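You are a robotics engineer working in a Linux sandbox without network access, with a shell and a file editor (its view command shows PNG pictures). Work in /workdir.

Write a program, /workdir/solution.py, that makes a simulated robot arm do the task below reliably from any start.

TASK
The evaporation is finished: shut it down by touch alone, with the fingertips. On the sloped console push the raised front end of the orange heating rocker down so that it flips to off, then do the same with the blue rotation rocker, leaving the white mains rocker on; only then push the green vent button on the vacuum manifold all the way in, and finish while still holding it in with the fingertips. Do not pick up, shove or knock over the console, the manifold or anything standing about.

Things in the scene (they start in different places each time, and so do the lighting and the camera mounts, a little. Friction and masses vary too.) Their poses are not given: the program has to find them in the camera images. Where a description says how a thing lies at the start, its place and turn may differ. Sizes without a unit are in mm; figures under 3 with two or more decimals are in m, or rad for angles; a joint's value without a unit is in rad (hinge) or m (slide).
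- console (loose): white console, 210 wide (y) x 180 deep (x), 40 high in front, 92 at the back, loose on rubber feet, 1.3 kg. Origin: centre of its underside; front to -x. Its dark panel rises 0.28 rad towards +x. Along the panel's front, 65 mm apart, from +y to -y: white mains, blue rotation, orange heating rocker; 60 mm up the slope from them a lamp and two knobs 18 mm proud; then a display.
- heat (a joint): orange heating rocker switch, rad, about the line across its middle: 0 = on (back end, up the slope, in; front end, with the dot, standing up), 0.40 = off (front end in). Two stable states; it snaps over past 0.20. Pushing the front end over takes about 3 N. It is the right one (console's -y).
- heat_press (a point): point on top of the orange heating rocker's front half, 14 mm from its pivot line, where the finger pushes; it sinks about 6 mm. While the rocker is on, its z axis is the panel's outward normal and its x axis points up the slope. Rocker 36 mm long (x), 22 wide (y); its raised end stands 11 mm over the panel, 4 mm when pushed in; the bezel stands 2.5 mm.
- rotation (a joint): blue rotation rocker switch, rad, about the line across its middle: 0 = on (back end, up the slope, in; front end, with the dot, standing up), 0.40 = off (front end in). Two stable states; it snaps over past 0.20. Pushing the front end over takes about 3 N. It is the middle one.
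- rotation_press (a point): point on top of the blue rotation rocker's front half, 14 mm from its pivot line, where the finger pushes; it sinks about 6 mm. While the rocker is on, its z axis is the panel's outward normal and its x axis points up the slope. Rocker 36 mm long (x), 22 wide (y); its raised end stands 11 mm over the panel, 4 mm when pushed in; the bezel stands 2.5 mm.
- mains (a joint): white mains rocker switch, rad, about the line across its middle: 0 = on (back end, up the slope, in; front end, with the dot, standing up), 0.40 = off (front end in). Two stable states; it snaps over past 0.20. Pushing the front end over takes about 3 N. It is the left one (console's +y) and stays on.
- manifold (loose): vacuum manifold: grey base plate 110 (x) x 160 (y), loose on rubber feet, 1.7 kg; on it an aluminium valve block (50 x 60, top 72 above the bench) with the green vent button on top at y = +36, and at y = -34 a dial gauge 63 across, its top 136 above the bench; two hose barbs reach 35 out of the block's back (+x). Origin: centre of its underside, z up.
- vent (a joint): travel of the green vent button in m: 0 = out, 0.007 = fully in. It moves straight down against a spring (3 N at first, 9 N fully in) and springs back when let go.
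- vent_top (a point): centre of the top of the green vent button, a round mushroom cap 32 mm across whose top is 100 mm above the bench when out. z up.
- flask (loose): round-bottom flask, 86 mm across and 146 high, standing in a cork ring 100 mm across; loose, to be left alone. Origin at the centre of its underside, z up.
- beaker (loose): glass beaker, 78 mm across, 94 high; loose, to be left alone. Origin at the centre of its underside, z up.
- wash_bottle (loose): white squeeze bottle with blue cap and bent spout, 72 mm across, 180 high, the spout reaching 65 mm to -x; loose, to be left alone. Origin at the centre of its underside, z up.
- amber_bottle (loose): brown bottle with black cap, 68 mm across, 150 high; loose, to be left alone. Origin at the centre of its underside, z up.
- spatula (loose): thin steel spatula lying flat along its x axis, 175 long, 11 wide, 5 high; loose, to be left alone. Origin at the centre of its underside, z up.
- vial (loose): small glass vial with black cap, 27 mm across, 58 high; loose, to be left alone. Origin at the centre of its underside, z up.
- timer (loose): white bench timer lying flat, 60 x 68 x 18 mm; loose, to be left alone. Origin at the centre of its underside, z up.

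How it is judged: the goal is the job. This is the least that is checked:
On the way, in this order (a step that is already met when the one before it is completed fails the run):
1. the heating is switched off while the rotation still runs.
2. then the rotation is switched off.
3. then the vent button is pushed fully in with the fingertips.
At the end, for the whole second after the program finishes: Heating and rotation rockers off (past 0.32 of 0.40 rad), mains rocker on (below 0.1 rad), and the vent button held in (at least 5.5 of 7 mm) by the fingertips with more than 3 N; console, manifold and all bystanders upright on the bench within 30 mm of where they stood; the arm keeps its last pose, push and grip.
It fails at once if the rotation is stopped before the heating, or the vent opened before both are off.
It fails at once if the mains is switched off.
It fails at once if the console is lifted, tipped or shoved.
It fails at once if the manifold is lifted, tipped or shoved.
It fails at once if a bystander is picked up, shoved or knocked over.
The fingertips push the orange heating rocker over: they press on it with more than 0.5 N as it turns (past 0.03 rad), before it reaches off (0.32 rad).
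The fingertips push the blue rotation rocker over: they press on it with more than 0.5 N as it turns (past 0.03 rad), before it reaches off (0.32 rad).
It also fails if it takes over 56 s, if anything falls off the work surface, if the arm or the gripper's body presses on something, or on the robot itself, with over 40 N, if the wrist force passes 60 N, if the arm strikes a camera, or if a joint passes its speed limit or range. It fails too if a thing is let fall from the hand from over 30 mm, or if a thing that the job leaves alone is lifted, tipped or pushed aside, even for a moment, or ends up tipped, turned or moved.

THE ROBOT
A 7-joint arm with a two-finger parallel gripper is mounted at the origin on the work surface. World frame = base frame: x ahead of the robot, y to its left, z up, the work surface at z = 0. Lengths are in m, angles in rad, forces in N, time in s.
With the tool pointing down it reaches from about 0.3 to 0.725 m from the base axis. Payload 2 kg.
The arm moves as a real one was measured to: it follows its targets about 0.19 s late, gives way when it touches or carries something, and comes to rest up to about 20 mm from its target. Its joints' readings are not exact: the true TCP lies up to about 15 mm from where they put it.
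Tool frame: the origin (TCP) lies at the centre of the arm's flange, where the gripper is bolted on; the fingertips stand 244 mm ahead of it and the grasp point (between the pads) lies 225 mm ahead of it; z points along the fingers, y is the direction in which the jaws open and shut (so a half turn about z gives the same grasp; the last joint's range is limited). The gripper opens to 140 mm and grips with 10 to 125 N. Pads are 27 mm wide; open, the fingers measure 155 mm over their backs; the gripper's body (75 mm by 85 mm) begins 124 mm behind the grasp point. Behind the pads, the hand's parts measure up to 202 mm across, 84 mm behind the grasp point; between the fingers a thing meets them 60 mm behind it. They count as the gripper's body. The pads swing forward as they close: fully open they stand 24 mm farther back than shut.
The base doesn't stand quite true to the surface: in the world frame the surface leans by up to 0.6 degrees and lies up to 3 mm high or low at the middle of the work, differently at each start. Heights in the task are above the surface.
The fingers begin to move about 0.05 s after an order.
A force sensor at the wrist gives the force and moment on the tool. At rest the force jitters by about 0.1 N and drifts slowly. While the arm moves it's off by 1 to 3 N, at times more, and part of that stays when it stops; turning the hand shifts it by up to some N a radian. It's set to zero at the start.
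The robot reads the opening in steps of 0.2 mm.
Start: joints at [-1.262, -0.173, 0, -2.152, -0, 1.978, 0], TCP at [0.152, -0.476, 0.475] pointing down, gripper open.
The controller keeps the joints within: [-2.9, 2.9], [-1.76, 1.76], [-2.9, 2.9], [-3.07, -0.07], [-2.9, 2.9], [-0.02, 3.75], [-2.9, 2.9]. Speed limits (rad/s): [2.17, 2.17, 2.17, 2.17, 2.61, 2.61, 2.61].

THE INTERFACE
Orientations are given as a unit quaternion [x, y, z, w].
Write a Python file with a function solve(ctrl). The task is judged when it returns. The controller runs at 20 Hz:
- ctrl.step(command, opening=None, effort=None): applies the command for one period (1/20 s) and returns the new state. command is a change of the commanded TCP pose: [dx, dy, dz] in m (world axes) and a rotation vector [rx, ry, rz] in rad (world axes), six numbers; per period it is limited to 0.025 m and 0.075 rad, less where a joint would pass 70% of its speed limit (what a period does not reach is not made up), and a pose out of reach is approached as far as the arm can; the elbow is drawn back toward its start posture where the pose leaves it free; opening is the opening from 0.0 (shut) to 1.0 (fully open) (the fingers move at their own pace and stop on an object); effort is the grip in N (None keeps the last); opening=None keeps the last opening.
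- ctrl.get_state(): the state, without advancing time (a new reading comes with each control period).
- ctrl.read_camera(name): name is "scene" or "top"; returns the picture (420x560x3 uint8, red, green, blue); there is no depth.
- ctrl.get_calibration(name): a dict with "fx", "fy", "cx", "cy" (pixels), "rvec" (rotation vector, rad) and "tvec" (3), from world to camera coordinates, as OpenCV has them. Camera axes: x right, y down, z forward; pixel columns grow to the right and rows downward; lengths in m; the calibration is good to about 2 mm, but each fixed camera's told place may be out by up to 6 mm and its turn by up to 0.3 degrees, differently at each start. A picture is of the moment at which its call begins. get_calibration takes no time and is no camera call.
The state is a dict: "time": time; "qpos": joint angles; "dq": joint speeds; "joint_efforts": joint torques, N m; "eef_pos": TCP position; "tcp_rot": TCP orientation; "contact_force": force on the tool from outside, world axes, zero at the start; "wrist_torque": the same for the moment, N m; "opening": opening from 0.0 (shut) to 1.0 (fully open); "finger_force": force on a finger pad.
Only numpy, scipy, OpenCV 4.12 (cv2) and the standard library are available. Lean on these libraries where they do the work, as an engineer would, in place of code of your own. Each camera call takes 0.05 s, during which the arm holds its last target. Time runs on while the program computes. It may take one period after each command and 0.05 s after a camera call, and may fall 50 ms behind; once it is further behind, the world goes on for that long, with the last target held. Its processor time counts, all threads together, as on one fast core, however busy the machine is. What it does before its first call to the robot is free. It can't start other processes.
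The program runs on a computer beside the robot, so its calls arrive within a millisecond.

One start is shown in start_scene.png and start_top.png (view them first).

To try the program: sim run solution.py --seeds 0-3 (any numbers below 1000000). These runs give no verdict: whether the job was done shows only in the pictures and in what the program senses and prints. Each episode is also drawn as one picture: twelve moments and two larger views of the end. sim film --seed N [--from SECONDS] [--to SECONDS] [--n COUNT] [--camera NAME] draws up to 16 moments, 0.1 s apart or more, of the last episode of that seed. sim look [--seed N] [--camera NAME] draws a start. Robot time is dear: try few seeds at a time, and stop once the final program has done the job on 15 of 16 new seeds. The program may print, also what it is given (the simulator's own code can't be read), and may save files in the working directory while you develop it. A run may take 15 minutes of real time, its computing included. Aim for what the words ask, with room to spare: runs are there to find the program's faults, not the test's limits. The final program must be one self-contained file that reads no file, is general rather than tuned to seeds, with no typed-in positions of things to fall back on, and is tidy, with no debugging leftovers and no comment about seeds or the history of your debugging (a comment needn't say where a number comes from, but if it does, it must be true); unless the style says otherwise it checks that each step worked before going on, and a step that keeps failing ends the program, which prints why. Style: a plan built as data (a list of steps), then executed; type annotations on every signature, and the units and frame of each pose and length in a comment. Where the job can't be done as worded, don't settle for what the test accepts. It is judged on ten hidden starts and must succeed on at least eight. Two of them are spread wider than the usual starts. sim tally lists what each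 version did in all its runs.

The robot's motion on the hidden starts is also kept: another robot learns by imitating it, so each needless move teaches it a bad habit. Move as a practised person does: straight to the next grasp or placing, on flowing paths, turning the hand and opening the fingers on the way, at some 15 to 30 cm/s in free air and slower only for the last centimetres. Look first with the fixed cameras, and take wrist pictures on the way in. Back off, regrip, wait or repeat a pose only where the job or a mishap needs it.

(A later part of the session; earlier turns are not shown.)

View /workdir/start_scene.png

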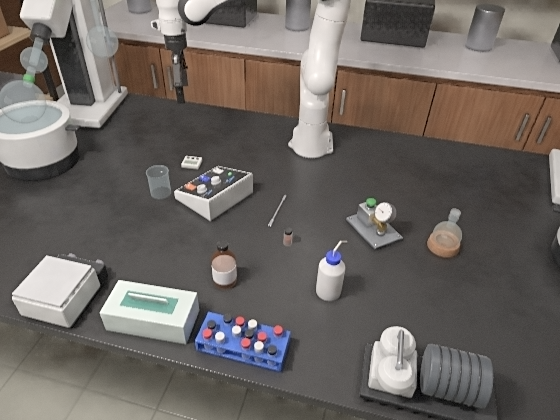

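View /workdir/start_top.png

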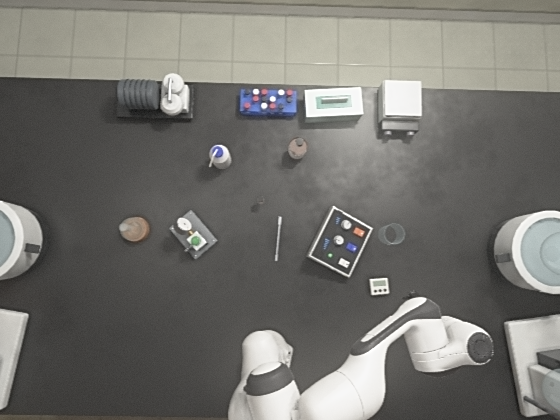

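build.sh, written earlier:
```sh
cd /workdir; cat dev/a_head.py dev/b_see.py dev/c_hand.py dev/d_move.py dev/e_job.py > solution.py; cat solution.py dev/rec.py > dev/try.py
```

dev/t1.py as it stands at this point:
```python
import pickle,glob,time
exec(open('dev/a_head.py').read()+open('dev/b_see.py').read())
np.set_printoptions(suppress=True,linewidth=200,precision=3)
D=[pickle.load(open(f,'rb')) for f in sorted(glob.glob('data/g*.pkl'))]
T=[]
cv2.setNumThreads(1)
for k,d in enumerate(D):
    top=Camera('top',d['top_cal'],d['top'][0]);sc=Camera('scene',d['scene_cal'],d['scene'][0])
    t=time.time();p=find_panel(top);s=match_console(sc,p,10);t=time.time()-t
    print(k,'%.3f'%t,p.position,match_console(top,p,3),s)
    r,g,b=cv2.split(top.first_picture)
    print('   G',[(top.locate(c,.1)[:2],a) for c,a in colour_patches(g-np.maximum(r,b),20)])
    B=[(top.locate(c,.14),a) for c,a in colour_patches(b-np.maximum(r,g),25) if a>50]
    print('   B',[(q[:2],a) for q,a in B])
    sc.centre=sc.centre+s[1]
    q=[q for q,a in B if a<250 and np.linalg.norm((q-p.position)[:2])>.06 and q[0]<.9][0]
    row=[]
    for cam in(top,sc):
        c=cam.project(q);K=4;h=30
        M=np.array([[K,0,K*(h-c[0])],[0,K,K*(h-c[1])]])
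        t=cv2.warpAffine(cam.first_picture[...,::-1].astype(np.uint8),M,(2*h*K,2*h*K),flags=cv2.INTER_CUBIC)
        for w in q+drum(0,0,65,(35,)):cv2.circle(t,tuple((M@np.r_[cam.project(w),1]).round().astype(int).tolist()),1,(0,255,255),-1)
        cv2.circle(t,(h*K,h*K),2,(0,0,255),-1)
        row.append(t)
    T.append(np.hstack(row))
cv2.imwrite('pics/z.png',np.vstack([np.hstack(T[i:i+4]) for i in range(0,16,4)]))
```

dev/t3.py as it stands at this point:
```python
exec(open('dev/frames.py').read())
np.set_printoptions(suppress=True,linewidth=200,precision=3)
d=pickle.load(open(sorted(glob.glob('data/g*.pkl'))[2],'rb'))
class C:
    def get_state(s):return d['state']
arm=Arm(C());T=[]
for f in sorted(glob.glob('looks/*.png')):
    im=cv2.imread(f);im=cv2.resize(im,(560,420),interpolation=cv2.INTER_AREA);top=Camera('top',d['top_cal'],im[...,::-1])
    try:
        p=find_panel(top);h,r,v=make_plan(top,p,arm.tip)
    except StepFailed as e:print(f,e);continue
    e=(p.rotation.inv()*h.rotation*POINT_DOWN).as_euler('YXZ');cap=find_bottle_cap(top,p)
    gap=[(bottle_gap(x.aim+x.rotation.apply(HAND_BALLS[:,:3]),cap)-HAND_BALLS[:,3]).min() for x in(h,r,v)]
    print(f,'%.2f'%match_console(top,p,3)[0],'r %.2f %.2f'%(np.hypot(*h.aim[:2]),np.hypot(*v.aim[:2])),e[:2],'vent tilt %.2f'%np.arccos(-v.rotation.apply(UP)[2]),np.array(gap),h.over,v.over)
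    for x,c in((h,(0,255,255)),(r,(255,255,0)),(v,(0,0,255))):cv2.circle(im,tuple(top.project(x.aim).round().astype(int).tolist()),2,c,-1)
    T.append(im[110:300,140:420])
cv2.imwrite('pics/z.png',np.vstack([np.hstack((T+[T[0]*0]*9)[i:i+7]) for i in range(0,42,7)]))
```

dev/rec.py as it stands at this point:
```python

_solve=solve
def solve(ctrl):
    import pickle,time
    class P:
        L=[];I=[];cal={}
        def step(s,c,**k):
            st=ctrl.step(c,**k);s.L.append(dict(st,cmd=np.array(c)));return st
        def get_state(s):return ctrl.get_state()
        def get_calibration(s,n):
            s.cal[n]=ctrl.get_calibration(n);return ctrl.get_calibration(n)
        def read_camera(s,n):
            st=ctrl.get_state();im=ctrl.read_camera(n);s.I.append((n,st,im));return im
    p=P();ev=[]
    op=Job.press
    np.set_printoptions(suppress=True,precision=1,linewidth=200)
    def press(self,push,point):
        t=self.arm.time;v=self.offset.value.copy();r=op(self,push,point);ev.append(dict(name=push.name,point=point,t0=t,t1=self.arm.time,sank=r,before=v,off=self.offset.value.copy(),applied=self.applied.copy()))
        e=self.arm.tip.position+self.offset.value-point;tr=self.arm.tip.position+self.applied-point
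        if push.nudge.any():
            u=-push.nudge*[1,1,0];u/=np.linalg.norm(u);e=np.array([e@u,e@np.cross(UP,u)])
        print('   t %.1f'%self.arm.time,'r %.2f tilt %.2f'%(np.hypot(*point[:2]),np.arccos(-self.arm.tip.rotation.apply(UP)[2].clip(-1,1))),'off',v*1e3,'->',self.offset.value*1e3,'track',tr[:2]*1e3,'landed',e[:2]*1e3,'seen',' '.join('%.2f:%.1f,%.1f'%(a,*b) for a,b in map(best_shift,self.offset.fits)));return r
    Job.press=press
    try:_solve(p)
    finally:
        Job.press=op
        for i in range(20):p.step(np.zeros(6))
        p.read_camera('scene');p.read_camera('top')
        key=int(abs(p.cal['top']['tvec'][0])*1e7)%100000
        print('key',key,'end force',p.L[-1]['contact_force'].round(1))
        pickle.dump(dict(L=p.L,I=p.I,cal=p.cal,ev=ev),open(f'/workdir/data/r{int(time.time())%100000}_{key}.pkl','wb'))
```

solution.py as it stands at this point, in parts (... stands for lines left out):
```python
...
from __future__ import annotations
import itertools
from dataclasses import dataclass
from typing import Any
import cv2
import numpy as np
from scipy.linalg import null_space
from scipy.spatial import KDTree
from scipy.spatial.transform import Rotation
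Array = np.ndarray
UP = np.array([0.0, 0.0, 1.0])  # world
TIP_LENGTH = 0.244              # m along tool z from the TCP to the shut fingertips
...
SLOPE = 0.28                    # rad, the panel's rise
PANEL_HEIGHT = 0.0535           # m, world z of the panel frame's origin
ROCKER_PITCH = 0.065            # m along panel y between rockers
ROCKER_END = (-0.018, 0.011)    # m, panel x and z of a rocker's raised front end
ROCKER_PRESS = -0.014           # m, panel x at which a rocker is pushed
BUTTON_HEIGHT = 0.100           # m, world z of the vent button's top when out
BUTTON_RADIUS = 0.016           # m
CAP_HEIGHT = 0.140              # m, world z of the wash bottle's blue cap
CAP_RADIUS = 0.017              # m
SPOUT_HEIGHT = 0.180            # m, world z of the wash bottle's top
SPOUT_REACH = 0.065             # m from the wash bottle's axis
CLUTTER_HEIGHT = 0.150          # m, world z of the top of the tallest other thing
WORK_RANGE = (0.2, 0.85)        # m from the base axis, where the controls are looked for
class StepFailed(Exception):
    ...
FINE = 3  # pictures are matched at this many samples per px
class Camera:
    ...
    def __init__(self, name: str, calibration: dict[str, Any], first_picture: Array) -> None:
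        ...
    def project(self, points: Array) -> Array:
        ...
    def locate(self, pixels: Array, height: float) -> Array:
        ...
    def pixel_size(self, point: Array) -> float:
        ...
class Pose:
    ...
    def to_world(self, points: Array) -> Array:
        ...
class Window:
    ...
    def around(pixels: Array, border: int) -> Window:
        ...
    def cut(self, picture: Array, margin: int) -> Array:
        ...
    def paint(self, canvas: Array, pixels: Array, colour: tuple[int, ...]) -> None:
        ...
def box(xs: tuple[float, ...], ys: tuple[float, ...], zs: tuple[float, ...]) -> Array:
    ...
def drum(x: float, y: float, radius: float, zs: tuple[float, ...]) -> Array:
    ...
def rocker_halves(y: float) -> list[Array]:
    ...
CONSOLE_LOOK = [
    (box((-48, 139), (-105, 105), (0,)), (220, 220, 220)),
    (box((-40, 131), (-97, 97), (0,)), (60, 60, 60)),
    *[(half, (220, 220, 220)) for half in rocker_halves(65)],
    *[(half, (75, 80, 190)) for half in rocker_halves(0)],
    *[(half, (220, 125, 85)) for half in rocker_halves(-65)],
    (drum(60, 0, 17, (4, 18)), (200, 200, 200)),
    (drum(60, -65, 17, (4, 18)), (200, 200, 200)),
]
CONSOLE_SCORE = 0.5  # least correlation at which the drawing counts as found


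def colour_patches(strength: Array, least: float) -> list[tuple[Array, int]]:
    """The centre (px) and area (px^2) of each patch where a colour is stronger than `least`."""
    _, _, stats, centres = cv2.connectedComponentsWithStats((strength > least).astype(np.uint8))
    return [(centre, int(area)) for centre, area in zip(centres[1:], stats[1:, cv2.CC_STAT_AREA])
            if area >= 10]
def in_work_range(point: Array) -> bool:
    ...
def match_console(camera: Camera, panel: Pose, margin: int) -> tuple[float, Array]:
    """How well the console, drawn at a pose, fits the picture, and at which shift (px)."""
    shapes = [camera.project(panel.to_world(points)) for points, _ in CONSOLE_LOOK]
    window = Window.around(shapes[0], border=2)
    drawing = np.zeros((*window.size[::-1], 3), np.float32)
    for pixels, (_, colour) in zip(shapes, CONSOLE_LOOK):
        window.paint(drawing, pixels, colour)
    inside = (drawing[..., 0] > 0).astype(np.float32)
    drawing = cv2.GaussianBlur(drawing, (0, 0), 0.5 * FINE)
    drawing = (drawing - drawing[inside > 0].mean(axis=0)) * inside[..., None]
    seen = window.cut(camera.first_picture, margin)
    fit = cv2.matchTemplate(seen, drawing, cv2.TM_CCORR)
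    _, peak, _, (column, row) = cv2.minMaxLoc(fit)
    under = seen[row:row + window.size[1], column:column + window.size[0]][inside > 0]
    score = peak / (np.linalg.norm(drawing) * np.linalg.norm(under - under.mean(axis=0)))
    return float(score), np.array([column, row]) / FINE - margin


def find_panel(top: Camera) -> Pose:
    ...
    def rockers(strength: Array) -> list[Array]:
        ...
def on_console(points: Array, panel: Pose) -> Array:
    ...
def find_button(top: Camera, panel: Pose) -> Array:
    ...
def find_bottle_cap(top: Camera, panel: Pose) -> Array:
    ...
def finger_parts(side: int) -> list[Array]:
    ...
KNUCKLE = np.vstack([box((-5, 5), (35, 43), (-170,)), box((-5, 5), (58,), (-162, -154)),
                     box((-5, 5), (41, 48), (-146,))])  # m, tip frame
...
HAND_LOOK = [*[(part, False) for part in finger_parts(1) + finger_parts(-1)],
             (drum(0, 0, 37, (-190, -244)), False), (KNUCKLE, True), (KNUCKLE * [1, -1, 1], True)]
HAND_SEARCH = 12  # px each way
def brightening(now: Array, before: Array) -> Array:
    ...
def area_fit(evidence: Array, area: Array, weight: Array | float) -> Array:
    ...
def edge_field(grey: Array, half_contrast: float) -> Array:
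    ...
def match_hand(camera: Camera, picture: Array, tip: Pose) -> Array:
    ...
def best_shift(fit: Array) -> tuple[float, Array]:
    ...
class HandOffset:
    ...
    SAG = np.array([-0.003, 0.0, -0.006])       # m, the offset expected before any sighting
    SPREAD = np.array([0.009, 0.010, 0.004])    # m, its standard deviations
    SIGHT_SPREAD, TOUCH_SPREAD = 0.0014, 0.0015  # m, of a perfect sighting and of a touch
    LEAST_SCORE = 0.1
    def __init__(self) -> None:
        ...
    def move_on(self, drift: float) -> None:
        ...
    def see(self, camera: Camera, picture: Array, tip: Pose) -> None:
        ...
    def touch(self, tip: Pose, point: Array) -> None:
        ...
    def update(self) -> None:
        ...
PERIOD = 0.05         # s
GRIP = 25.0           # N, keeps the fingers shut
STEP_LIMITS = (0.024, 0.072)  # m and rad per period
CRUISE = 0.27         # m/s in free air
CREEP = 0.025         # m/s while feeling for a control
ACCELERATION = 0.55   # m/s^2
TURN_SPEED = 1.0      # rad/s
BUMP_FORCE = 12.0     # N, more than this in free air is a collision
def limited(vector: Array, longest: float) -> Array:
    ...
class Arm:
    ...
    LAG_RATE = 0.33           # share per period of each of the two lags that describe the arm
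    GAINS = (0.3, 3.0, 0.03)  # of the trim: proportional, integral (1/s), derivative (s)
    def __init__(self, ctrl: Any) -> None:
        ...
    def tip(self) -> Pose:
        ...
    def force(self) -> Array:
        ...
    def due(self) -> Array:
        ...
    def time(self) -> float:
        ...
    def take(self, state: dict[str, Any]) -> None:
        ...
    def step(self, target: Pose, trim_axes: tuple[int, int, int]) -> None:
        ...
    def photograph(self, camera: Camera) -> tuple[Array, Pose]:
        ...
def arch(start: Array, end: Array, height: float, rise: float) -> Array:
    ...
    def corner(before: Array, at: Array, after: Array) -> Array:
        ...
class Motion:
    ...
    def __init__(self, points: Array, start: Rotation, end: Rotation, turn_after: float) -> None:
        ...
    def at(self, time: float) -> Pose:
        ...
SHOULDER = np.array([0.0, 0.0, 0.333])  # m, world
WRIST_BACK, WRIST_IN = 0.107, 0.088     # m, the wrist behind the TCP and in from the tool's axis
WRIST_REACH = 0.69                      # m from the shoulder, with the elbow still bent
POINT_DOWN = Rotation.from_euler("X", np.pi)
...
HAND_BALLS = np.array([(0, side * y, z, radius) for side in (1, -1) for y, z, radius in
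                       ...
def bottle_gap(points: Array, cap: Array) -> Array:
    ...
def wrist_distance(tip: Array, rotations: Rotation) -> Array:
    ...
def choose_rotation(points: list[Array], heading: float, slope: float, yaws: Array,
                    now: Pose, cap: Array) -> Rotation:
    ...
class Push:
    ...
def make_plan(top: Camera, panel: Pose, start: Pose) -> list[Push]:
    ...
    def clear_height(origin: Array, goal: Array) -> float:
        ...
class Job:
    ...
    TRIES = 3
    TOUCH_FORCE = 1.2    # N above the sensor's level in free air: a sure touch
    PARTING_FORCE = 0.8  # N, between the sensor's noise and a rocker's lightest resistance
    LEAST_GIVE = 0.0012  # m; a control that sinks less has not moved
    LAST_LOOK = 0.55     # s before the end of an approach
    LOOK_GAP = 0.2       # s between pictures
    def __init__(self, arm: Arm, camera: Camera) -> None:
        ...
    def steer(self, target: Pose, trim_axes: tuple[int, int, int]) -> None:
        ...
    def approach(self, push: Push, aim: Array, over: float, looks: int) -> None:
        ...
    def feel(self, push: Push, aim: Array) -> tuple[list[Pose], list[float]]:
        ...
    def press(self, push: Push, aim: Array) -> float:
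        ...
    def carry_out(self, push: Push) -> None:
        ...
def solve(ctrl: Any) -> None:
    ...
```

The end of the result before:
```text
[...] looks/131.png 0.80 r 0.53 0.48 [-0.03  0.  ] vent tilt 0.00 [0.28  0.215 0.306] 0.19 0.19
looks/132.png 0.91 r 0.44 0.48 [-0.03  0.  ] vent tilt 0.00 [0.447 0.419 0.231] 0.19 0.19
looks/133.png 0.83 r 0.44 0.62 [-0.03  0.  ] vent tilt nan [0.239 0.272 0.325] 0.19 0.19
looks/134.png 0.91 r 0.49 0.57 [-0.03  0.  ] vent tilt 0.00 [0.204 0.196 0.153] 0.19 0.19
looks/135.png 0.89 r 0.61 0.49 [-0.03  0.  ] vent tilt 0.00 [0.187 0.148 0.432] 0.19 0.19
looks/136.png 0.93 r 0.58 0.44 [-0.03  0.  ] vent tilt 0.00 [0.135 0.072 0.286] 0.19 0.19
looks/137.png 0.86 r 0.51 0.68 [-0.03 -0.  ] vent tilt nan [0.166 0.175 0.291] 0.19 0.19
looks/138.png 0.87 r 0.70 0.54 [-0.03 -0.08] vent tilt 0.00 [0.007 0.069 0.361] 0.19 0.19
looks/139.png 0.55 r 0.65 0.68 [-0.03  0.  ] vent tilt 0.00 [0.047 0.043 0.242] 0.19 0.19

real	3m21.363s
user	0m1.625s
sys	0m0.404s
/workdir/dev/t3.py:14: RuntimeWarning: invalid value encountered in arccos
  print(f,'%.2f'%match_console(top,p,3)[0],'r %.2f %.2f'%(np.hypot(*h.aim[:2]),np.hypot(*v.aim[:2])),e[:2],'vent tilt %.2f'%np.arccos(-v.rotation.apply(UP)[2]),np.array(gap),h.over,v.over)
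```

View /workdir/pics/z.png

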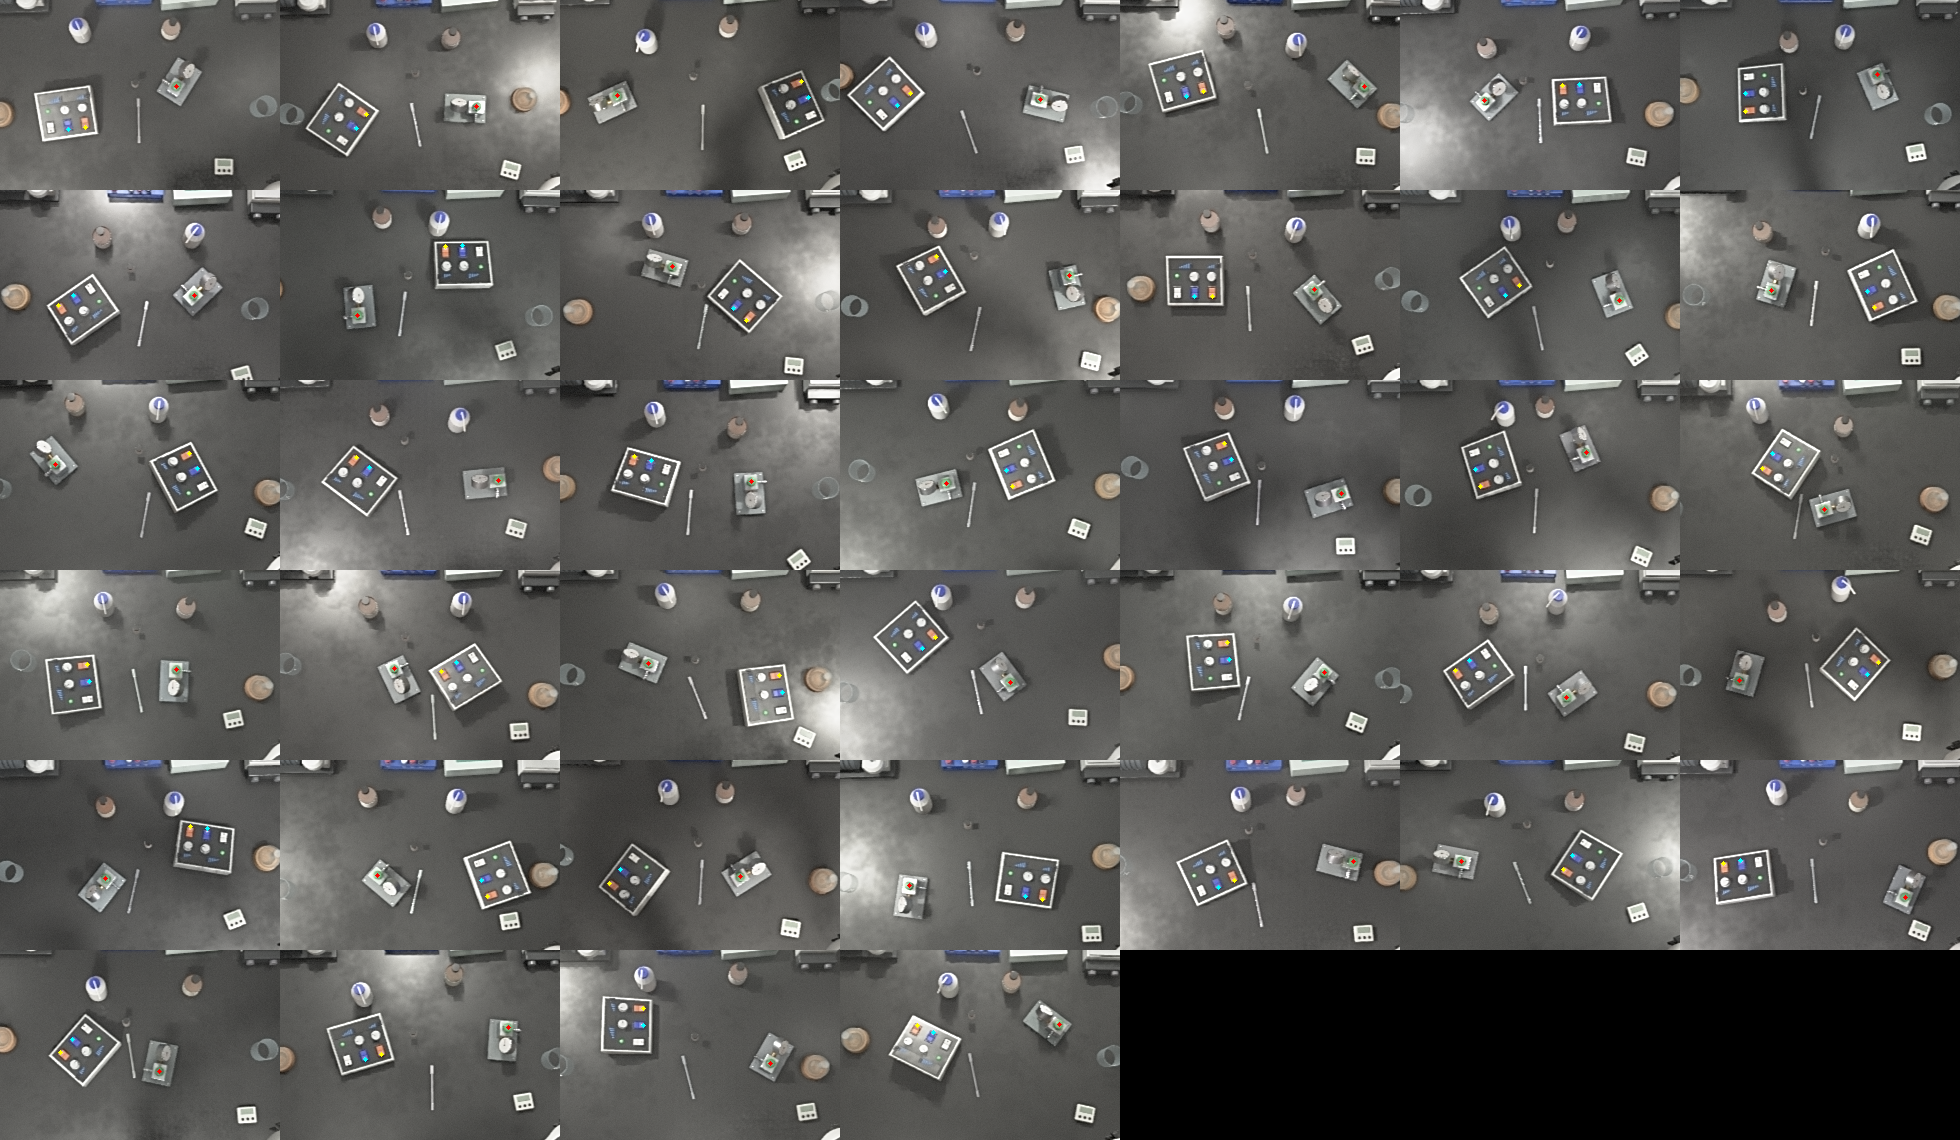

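```bash
cd /workdir; python3 - <<'E'
import cv2,numpy as np
T=[]
for i in(101,139,100):
    im=cv2.imread(f'looks/{i}.png')[130:290,130:430];f=im.astype(np.float32);b,g,r=cv2.split(f)
    m=np.dstack([(b-np.maximum(r,g))*4,0*r,(r-g)*4]).clip(0,255).astype(np.uint8)
    T.append(cv2.resize(np.hstack([im,m]),None,fx=3,fy=3,interpolation=cv2.INTER_NEAREST))
cv2.imwrite('pics/z.png',np.vstack(T))
E
```

View /workdir/pics/z.png

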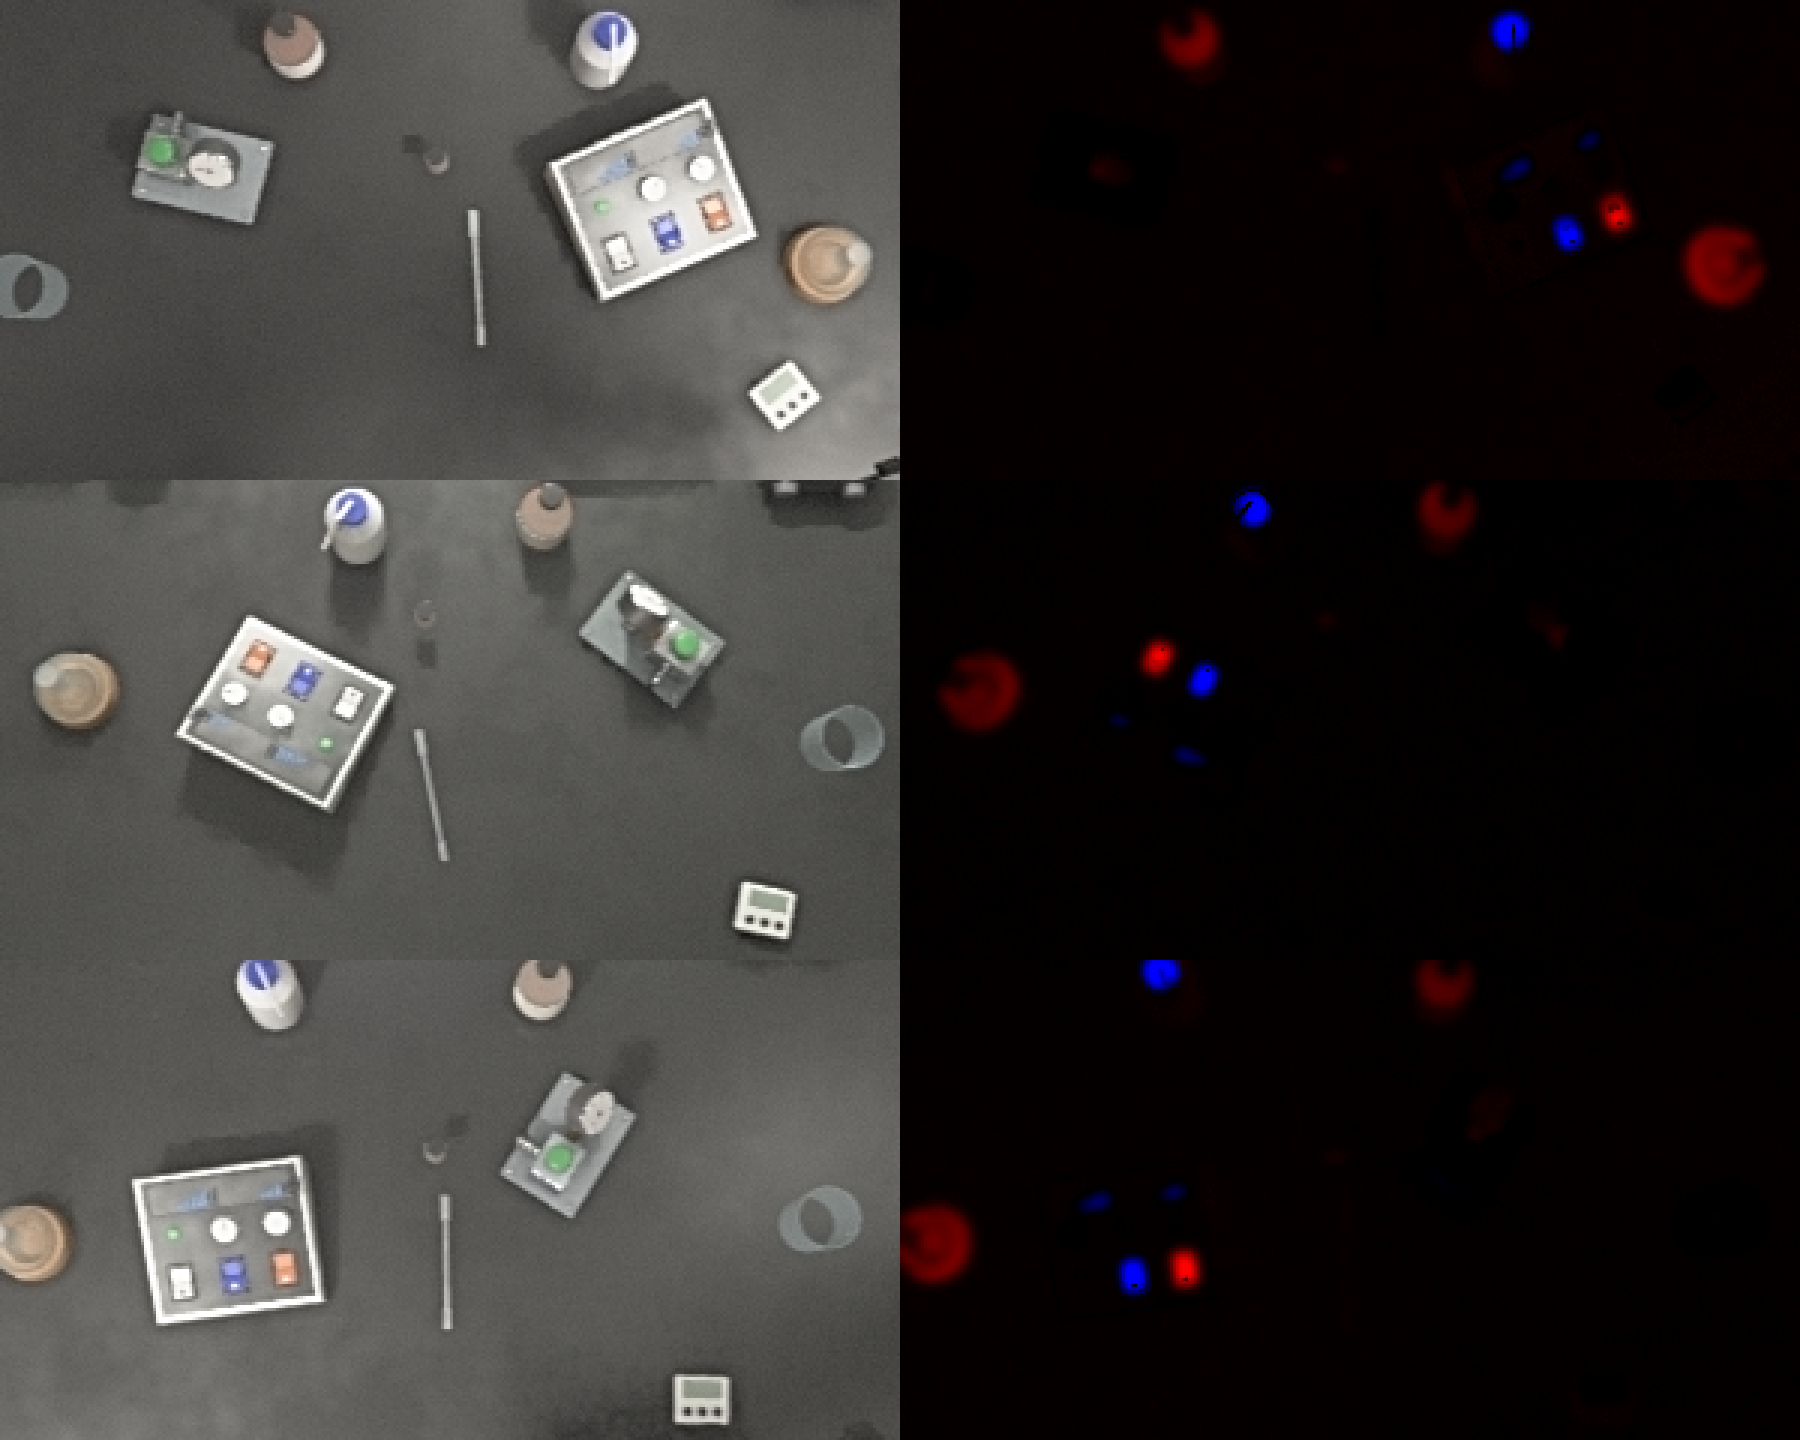

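```bash
cd /workdir; python3 - <<'E'
s=open('dev/b_see.py').read()
s=s.replace('''CONSOLE_SCORE = 0.5  # least correlation at which the drawing counts as found
''','''CONSOLE_SCORE = 0.4  # least correlation at which the drawing counts as found
# RGB to brightness and two stressed colour differences; glare on the panel spares the latter.
GLARE_PROOF = np.array([[0.3, 0.4, 0.3], [3.0, -3.0, 0.0], [0.0, -3.0, 3.0]], np.float32)
''')
s=s.replace("drawing = cv2.GaussianBlur(drawing, (0, 0), 0.5 * FINE)","drawing = cv2.transform(cv2.GaussianBlur(drawing, (0, 0), 0.5 * FINE), GLARE_PROOF)").replace("seen = window.cut(camera.first_picture, margin)","seen = cv2.transform(window.cut(camera.first_picture, margin), GLARE_PROOF)")
open('dev/b_see.py','w').write(s)
E
cp solution.py dev/prev.py; sh dev/build.sh; python3 dev/t3.py 2>/dev/null | awk '{printf "%s:%s ", substr($1,7,3),$2}'; cat > dev/cmp.py <<'E'
exec(open('dev/frames.py').read())
import prev
np.set_printoptions(suppress=True,linewidth=200,precision=1)
print()
for f in sorted(glob.glob('data/g*.pkl')):
    d=pickle.load(open(f,'rb'));o=[]
    for M in(prev,S):
        top,sc=(M.Camera(n,d[n+'_cal'],d[n][0]) for n in('top','scene'));p=M.find_panel(top);s,sh=M.match_console(sc,p,10);h=p.to_world(np.array([-.018,-.065,.011]));o.append((h,sc.project(h)+sh,s,M.match_console(top,p,3)[0]))
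    print((o[1][0]-o[0][0])*1e3,o[1][1]-o[0][1],'%.2f %.2f'%o[1][2:])
E
python3 dev/cmp.py; for i in 200 201 202 203 204 205 206 207 208 209 210 211 212 213 214 215 216 217 218 219 220 221 222 223; do p=$(sim look --seed $i --camera scene | awk '{print $2}'); mv $p pics/s$i.png; done; python3 -c "
import cv2,numpy as np
T=[cv2.imread(f'pics/s{i}.png')[120:320,130:450] for i in range(200,224)]
cv2.imwrite('pics/z.png',np.vstack([np.hstack(T[i:i+6]) for i in range(0,24,6)]))"
```

View /workdir/pics/z.png

```text
100:0.79 101:0.67 102:0.83 103:0.86 104:0.89 105:0.88 106:0.86 107:0.85 108:0.88 109:0.88 110:0.89 111:0.87 112:0.87 113:0.82 114:0.89 115:0.88 116:0.88 117:0.86 118:0.87 119:0.90 120:0.87 121:0.83 122:0.84 123:0.80 124:0.86 125:0.88 126:0.85 127:0.86 128:0.84 129:0.88 130:0.82 131:0.81 132:0.88 133:0.83 134:0.87 135:0.85 136:0.88 137:0.85 138:0.85 139:0.71 
[0. 0. 0.] [0. 0.] 0.87 0.87
[0. 0. 0.] [ 0.  -0.3] 0.84 0.87
[0. 0. 0.] [0. 0.] 0.86 0.87
[0. 0. 0.] [0. 0.] 0.73 0.88
[-0.   1.3  0. ] [0.1 0.1] 0.84 0.87
[0. 0. 0.] [ 0.  -0.3] 0.86 0.87
[0. 0. 0.] [ 0.3 -0.3] 0.85 0.88
[0. 0. 0.] [0.  0.3] 0.78 0.87
[0. 0. 0.] [ 0.3 -0.3] 0.86 0.88
[0. 0. 0.] [0.3 0. ] 0.81 0.87
[1.2 0.  0. ] [-0.   0.2] 0.83 0.87
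[0. 0. 0.] [0. 0.] 0.87 0.87
[0. 0. 0.] [0. 0.] 0.83 0.87
[0. 0. 0.] [0. 0.] 0.83 0.88
[0. 0. 0.] [0. 0.] 0.84 0.88
[0. 0. 0.] [0.3 0.3] 0.86 0.88
```

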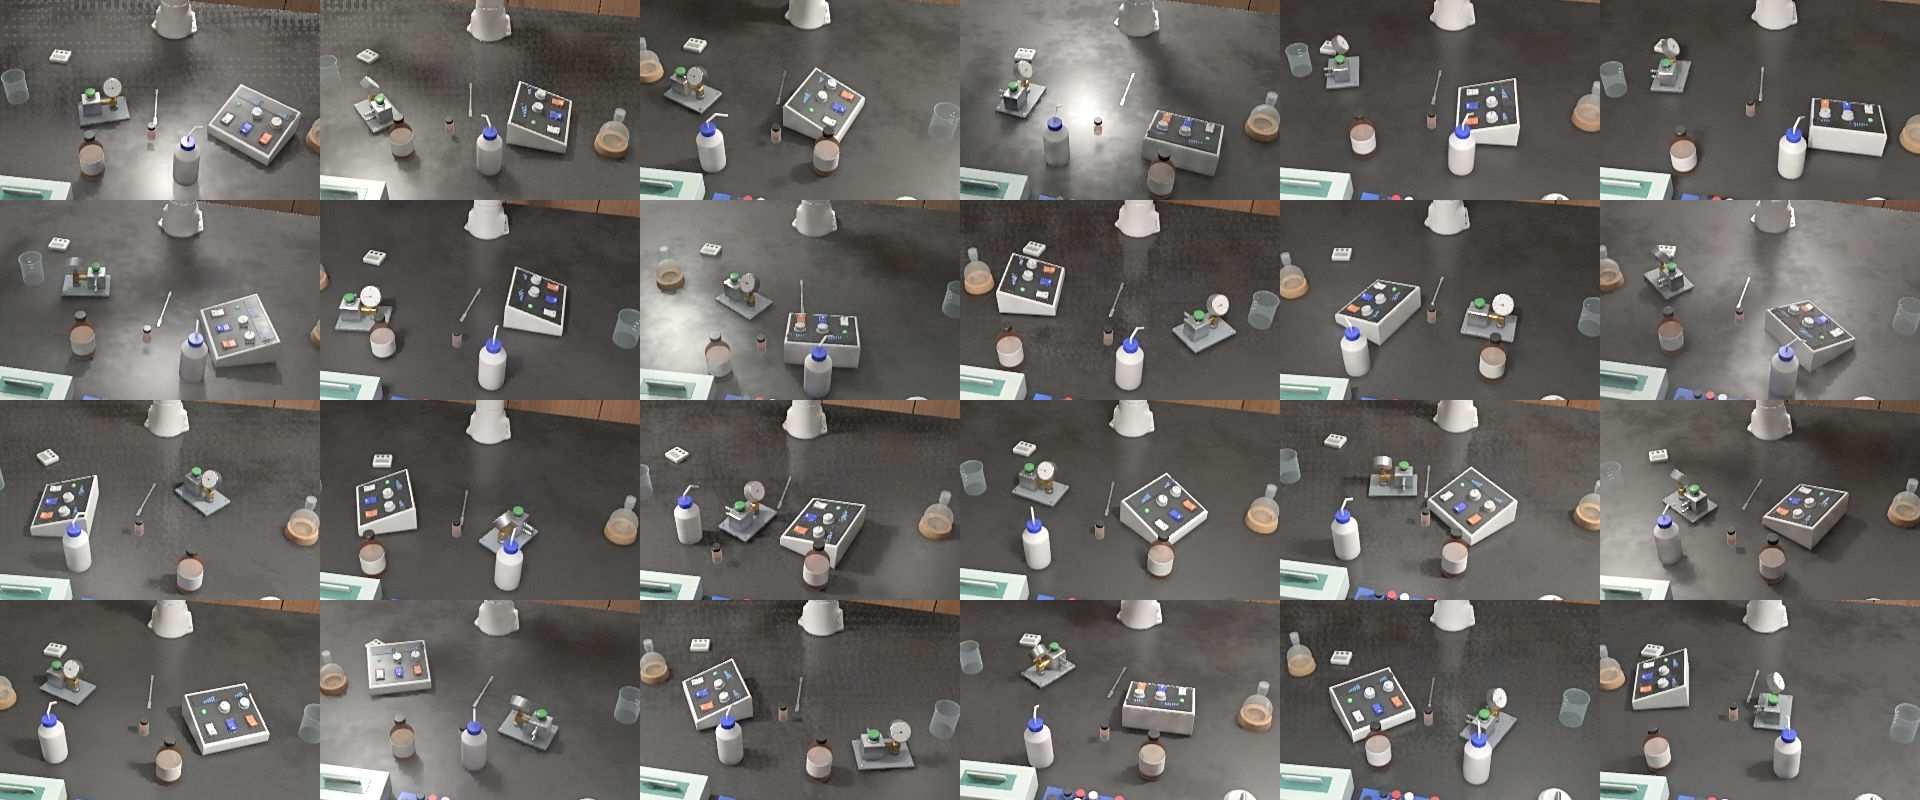

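```bash
cd /workdir; mv data/r*.pkl data/old/; sed -i "s/        print('key',key/        c={n:Camera(n,p.cal[n],im) for n,_,im in p.I[:2]};print('console',match_console(c['scene'],find_panel(c['top']),10),end=' ');print('key',key/" dev/rec.py; sh dev/build.sh; sim run dev/try.py --seeds 101,109,129,138,204,219; sim tally | tail -2
```

```text
seed 101: ran (14.61 s, 0.06 s of it while the program computed)
  peaks (forces smoothed over 0.04 s; joint_speed as a share of its limit): {'wrist_N': 18.4, 'joint_speed': 0.33}
  printed:
       t 4.5 r 0.62 tilt 0.30 off [-6.5  3.  -5.5] -> [-8.1  2.  -8. ] track [1.  0.3] landed [-0.8 -0.3] seen 0.43:1.3,0.0 0.44:1.3,-0.7 0.43:1.7,-0.3 0.44:1.3,-1.0
    heating rocker: the fingertips sank 5.6 mm
       t 6.9 r 0.57 tilt 0.31 off [-8.1  2.  -8. ] -> [-7.9  2.2 -7.6] track [0.3 0.9] landed [0.8 0.8] seen 
    rotation rocker: the fingertips sank 4.6 mm
       t 12.2 r 0.69 tilt 0.02 off [-10.3   6.1  -6.6] -> [-9.9  6.1 -6.2] track [1.4 0.5] landed [1.7 0.5] seen 0.44:1.7,-1.0 0.39:1.7,-0.7 0.39:1.7,-1.0
    vent button: the fingertips sank 7.0 mm
    console (0.778843879699707, array([-0.3,  0.7])) key 7537 end force [-5.9 -5.1 17.6]
seed 109: ran (17.82 s, 0.07 s of it while the program computed)
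  peaks (forces smoothed over 0.04 s; joint_speed as a share of its limit): {'wrist_N': 16.83, 'joint_speed': 0.32}
  printed:
       t 4.9 r 0.69 tilt 0.04 off [-2.   0.3 -6.2] -> [ -7.   -1.9 -12.2] track [-0.3 -1.9] landed [5.5 3.9] seen 0.33:-0.3,-0.3 0.29:0.0,0.3 0.30:0.0,0.7 0.34:0.0,0.0
    heating rocker: the fingertips sank 3.3 mm
       t 6.9 r 0.70 tilt 0.04 off [ -7.   -1.9 -12.2] -> [-4.  -0.6 -8.6] track [-5.3  0.9] landed [ 2.2 -2.3] seen 0.33:-0.3,-0.3 0.29:0.0,0.3 0.30:0.0,0.7 0.34:0.0,0.0
    heating rocker: the fingertips sank 0.2 mm
       t 9.0 r 0.71 tilt 0.04 off [-4.  -0.6 -8.6] -> [ -5.8  -1.5 -11.2] track [-3.9  3.4] landed [ 5.6 -2.8] seen 
    rotation rocker: the fingertips sank 2.4 mm
       t 10.8 r 0.72 tilt 0.04 off [ -5.8  -1.5 -11.2] -> [-4.3 -0.7 -9. ] track [-2.9  0.9] landed [ 1.3 -1.7] seen 
    rotation rocker: the fingertips sank 0.6 mm
       t 15.4 r 0.45 tilt 0.02 off [-9.1 -5.4 -7.6] -> [-8.4 -5.3 -7. ] track [0.2 0.5] landed [0.9 0.6] seen 0.42:-1.0,-1.3 0.41:-1.0,-1.3 0.35:-1.7,-1.7
    vent button: the fingertips sank 7.2 mm
    console (0.5744650363922119, array([6., 0.])) key 33934 end force [-4.1 -2.8 15.7]
seed 129: ran (15.75 s, 0.05 s of it while the program computed)
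  peaks (forces smoothed over 0.04 s; joint_speed as a share of its limit): {'wrist_N': 16.68, 'joint_speed': 0.28}
  printed:
       t 4.7 r 0.68 tilt 0.04 off [-5.9  6.9 -5.9] -> [ -9.6   5.2 -10. ] track [-0.6 -1.7] landed [3.6 4. ] seen 0.46:2.7,-0.3 0.43:2.7,-0.3 0.38:3.0,-0.3 0.41:3.0,-0.3
    heating rocker: the fingertips sank 4.1 mm
       t 6.7 r 0.69 tilt 0.04 off [ -9.6   5.2 -10. ] -> [-6.2  6.8 -6.1] track [-4.8  1.4] landed [ 1.9 -2.7] seen 0.46:2.7,-0.3 0.43:2.7,-0.3 0.38:3.0,-0.3 0.41:3.0,-0.3
    heating rocker: the fingertips sank 0.2 mm
       t 8.9 r 0.69 tilt 0.04 off [-6.2  6.8 -6.1] -> [-8.   5.9 -8.6] track [-0.8  2.9] landed [ 3.  -1.5] seen 
    rotation rocker: the fingertips sank 4.4 mm
       t 13.3 r 0.47 tilt 0.02 off [-12.2   5.1  -7.4] -> [-13.    5.   -8.1] track [0.3 1.3] landed [-0.5  1.2] seen 0.43:0.0,-1.0 0.41:0.0,-1.3 0.41:0.0,-1.7
    vent button: the fingertips sank 6.8 mm
    console (0.6585243940353394, array([-1.3, -0.7])) key 19364 end force [-4.1  0.8 15.7]
seed 138: ran (15.73 s, 0.18 s of it while the program computed)
  peaks (forces smoothed over 0.04 s; joint_speed as a share of its limit): {'wrist_N': 20.09, 'joint_speed': 0.37}
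  printed:
       t 6.1 r 0.70 tilt 0.30 off [-6.8  4.8 -5.3] -> [-5.8  4.7 -4.1] track [0.3 0.4] landed [ 0.4 -1.3] seen 0.45:2.0,-1.0 0.40:2.0,-1.3 0.41:2.0,-0.7 0.42:1.7,-1.3
    heating rocker: the fingertips sank 6.7 mm
       t 8.6 r 0.64 tilt 0.31 off [-5.8  4.7 -4.1] -> [-5.5  4.6 -3.6] track [-1.5 -0.1] landed [-0.2  1.2] seen 
    rotation rocker: the fingertips sank 6.5 mm
       t 13.3 r 0.54 tilt 0.01 off [-2.9  7.4 -4.7] -> [-4.1  6.9 -5.8] track [0.2 0. ] landed [-1.  -0.5] seen 0.37:0.7,1.3 0.32:0.7,1.3 0.33:0.3,0.7
    vent button: the fingertips sank 7.0 mm
    console (0.6974678039550781, array([1., 0.])) key 43628 end force [-5.8  2.5 19.6]
seed 204: ran (14.95 s)
  peaks (forces smoothed over 0.04 s; joint_speed as a share of its limit): {'wrist_N': 17.94, 'joint_speed': 0.34}
  printed:
       t 5.5 r 0.64 tilt 0.31 off [ 1.9  0.7 -7.1] -> [ 0.7  0.8 -8.5] track [ 0.3 -0.8] landed [-0.6  1.1] seen 0.33:-0.7,2.3 0.36:0.0,1.3 0.35:-0.7,-1.7 0.30:0.0,1.3
    heating rocker: the fingertips sank 6.3 mm
       t 7.9 r 0.58 tilt 0.31 off [ 0.7  0.8 -8.5] -> [ 0.7  0.8 -8.5] track [-0.7  0.4] landed [0.5 0.6] seen 
    rotation rocker: the fingertips sank 6.7 mm
       t 12.6 r 0.55 tilt 0.01 off [ 4.   4.7 -9.9] -> [ 5.8  5.6 -8.2] track [ 0.3 -0. ] landed [2.1 0.8] seen 0.24:0.7,0.3 0.26:0.7,1.0 0.43:1.0,1.7
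    vent button: the fingertips sank 6.7 mm
    console (0.6713597774505615, array([ 2.3, -1. ])) key 52465 end force [-4.5  1.8 17.5]
seed 219: ran (14.3 s)
  peaks (forces smoothed over 0.04 s; joint_speed as a share of its limit): {'wrist_N': 18.53, 'joint_speed': 0.2}
  printed:
       t 4.7 r 0.48 tilt 0.31 off [-9.4 10.2 -5.1] -> [-7.3 11.  -3.6] track [-0.3 -0.8] landed [-1.6  0.7] seen 0.44:3.3,-1.0 0.48:3.7,-0.7 0.45:3.7,-1.0 0.41:3.7,-1.3
    heating rocker: the fingertips sank 6.8 mm
       t 7.2 r 0.53 tilt 0.32 off [-7.3 11.  -3.6] -> [-7.2 11.  -3.5] track [-2.   0.3] landed [ 1.6 -1.1] seen 
    rotation rocker: the fingertips sank 7.0 mm
       t 11.9 r 0.63 tilt 0.01 off [-7.9  9.2 -3.3] -> [-11.1   9.1  -6.7] track [ 0.8 -1.1] landed [-2.4 -1.2] seen 0.35:-0.7,-0.3 0.35:-0.7,-0.7 0.30:-1.3,-0.3
    vent button: the fingertips sank 6.9 mm
    console (0.6497456431388855, array([0. , 0.7])) key 49630 end force [-5.5 -1.7 17.7]
seed 101 drawn, picture: /workdir/pics/film_48_101.png
seed 109 drawn, picture: /workdir/pics/film_48_109.png
seed 129 drawn, picture: /workdir/pics/film_48_129.png
seed 138 drawn, picture: /workdir/pics/film_48_138.png
seed 204 drawn, picture: /workdir/pics/film_48_204.png
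seed 219 drawn, picture: /workdir/pics/film_48_219.png
6 run
version 12, dev/try.py: 6 runs, on seeds 101,109,129,138,204,219; peak wrist force 20 N, highest fall 0 mm, largest shift of a thing to be left alone 0 mm
The program as it stands hasn't run.
```

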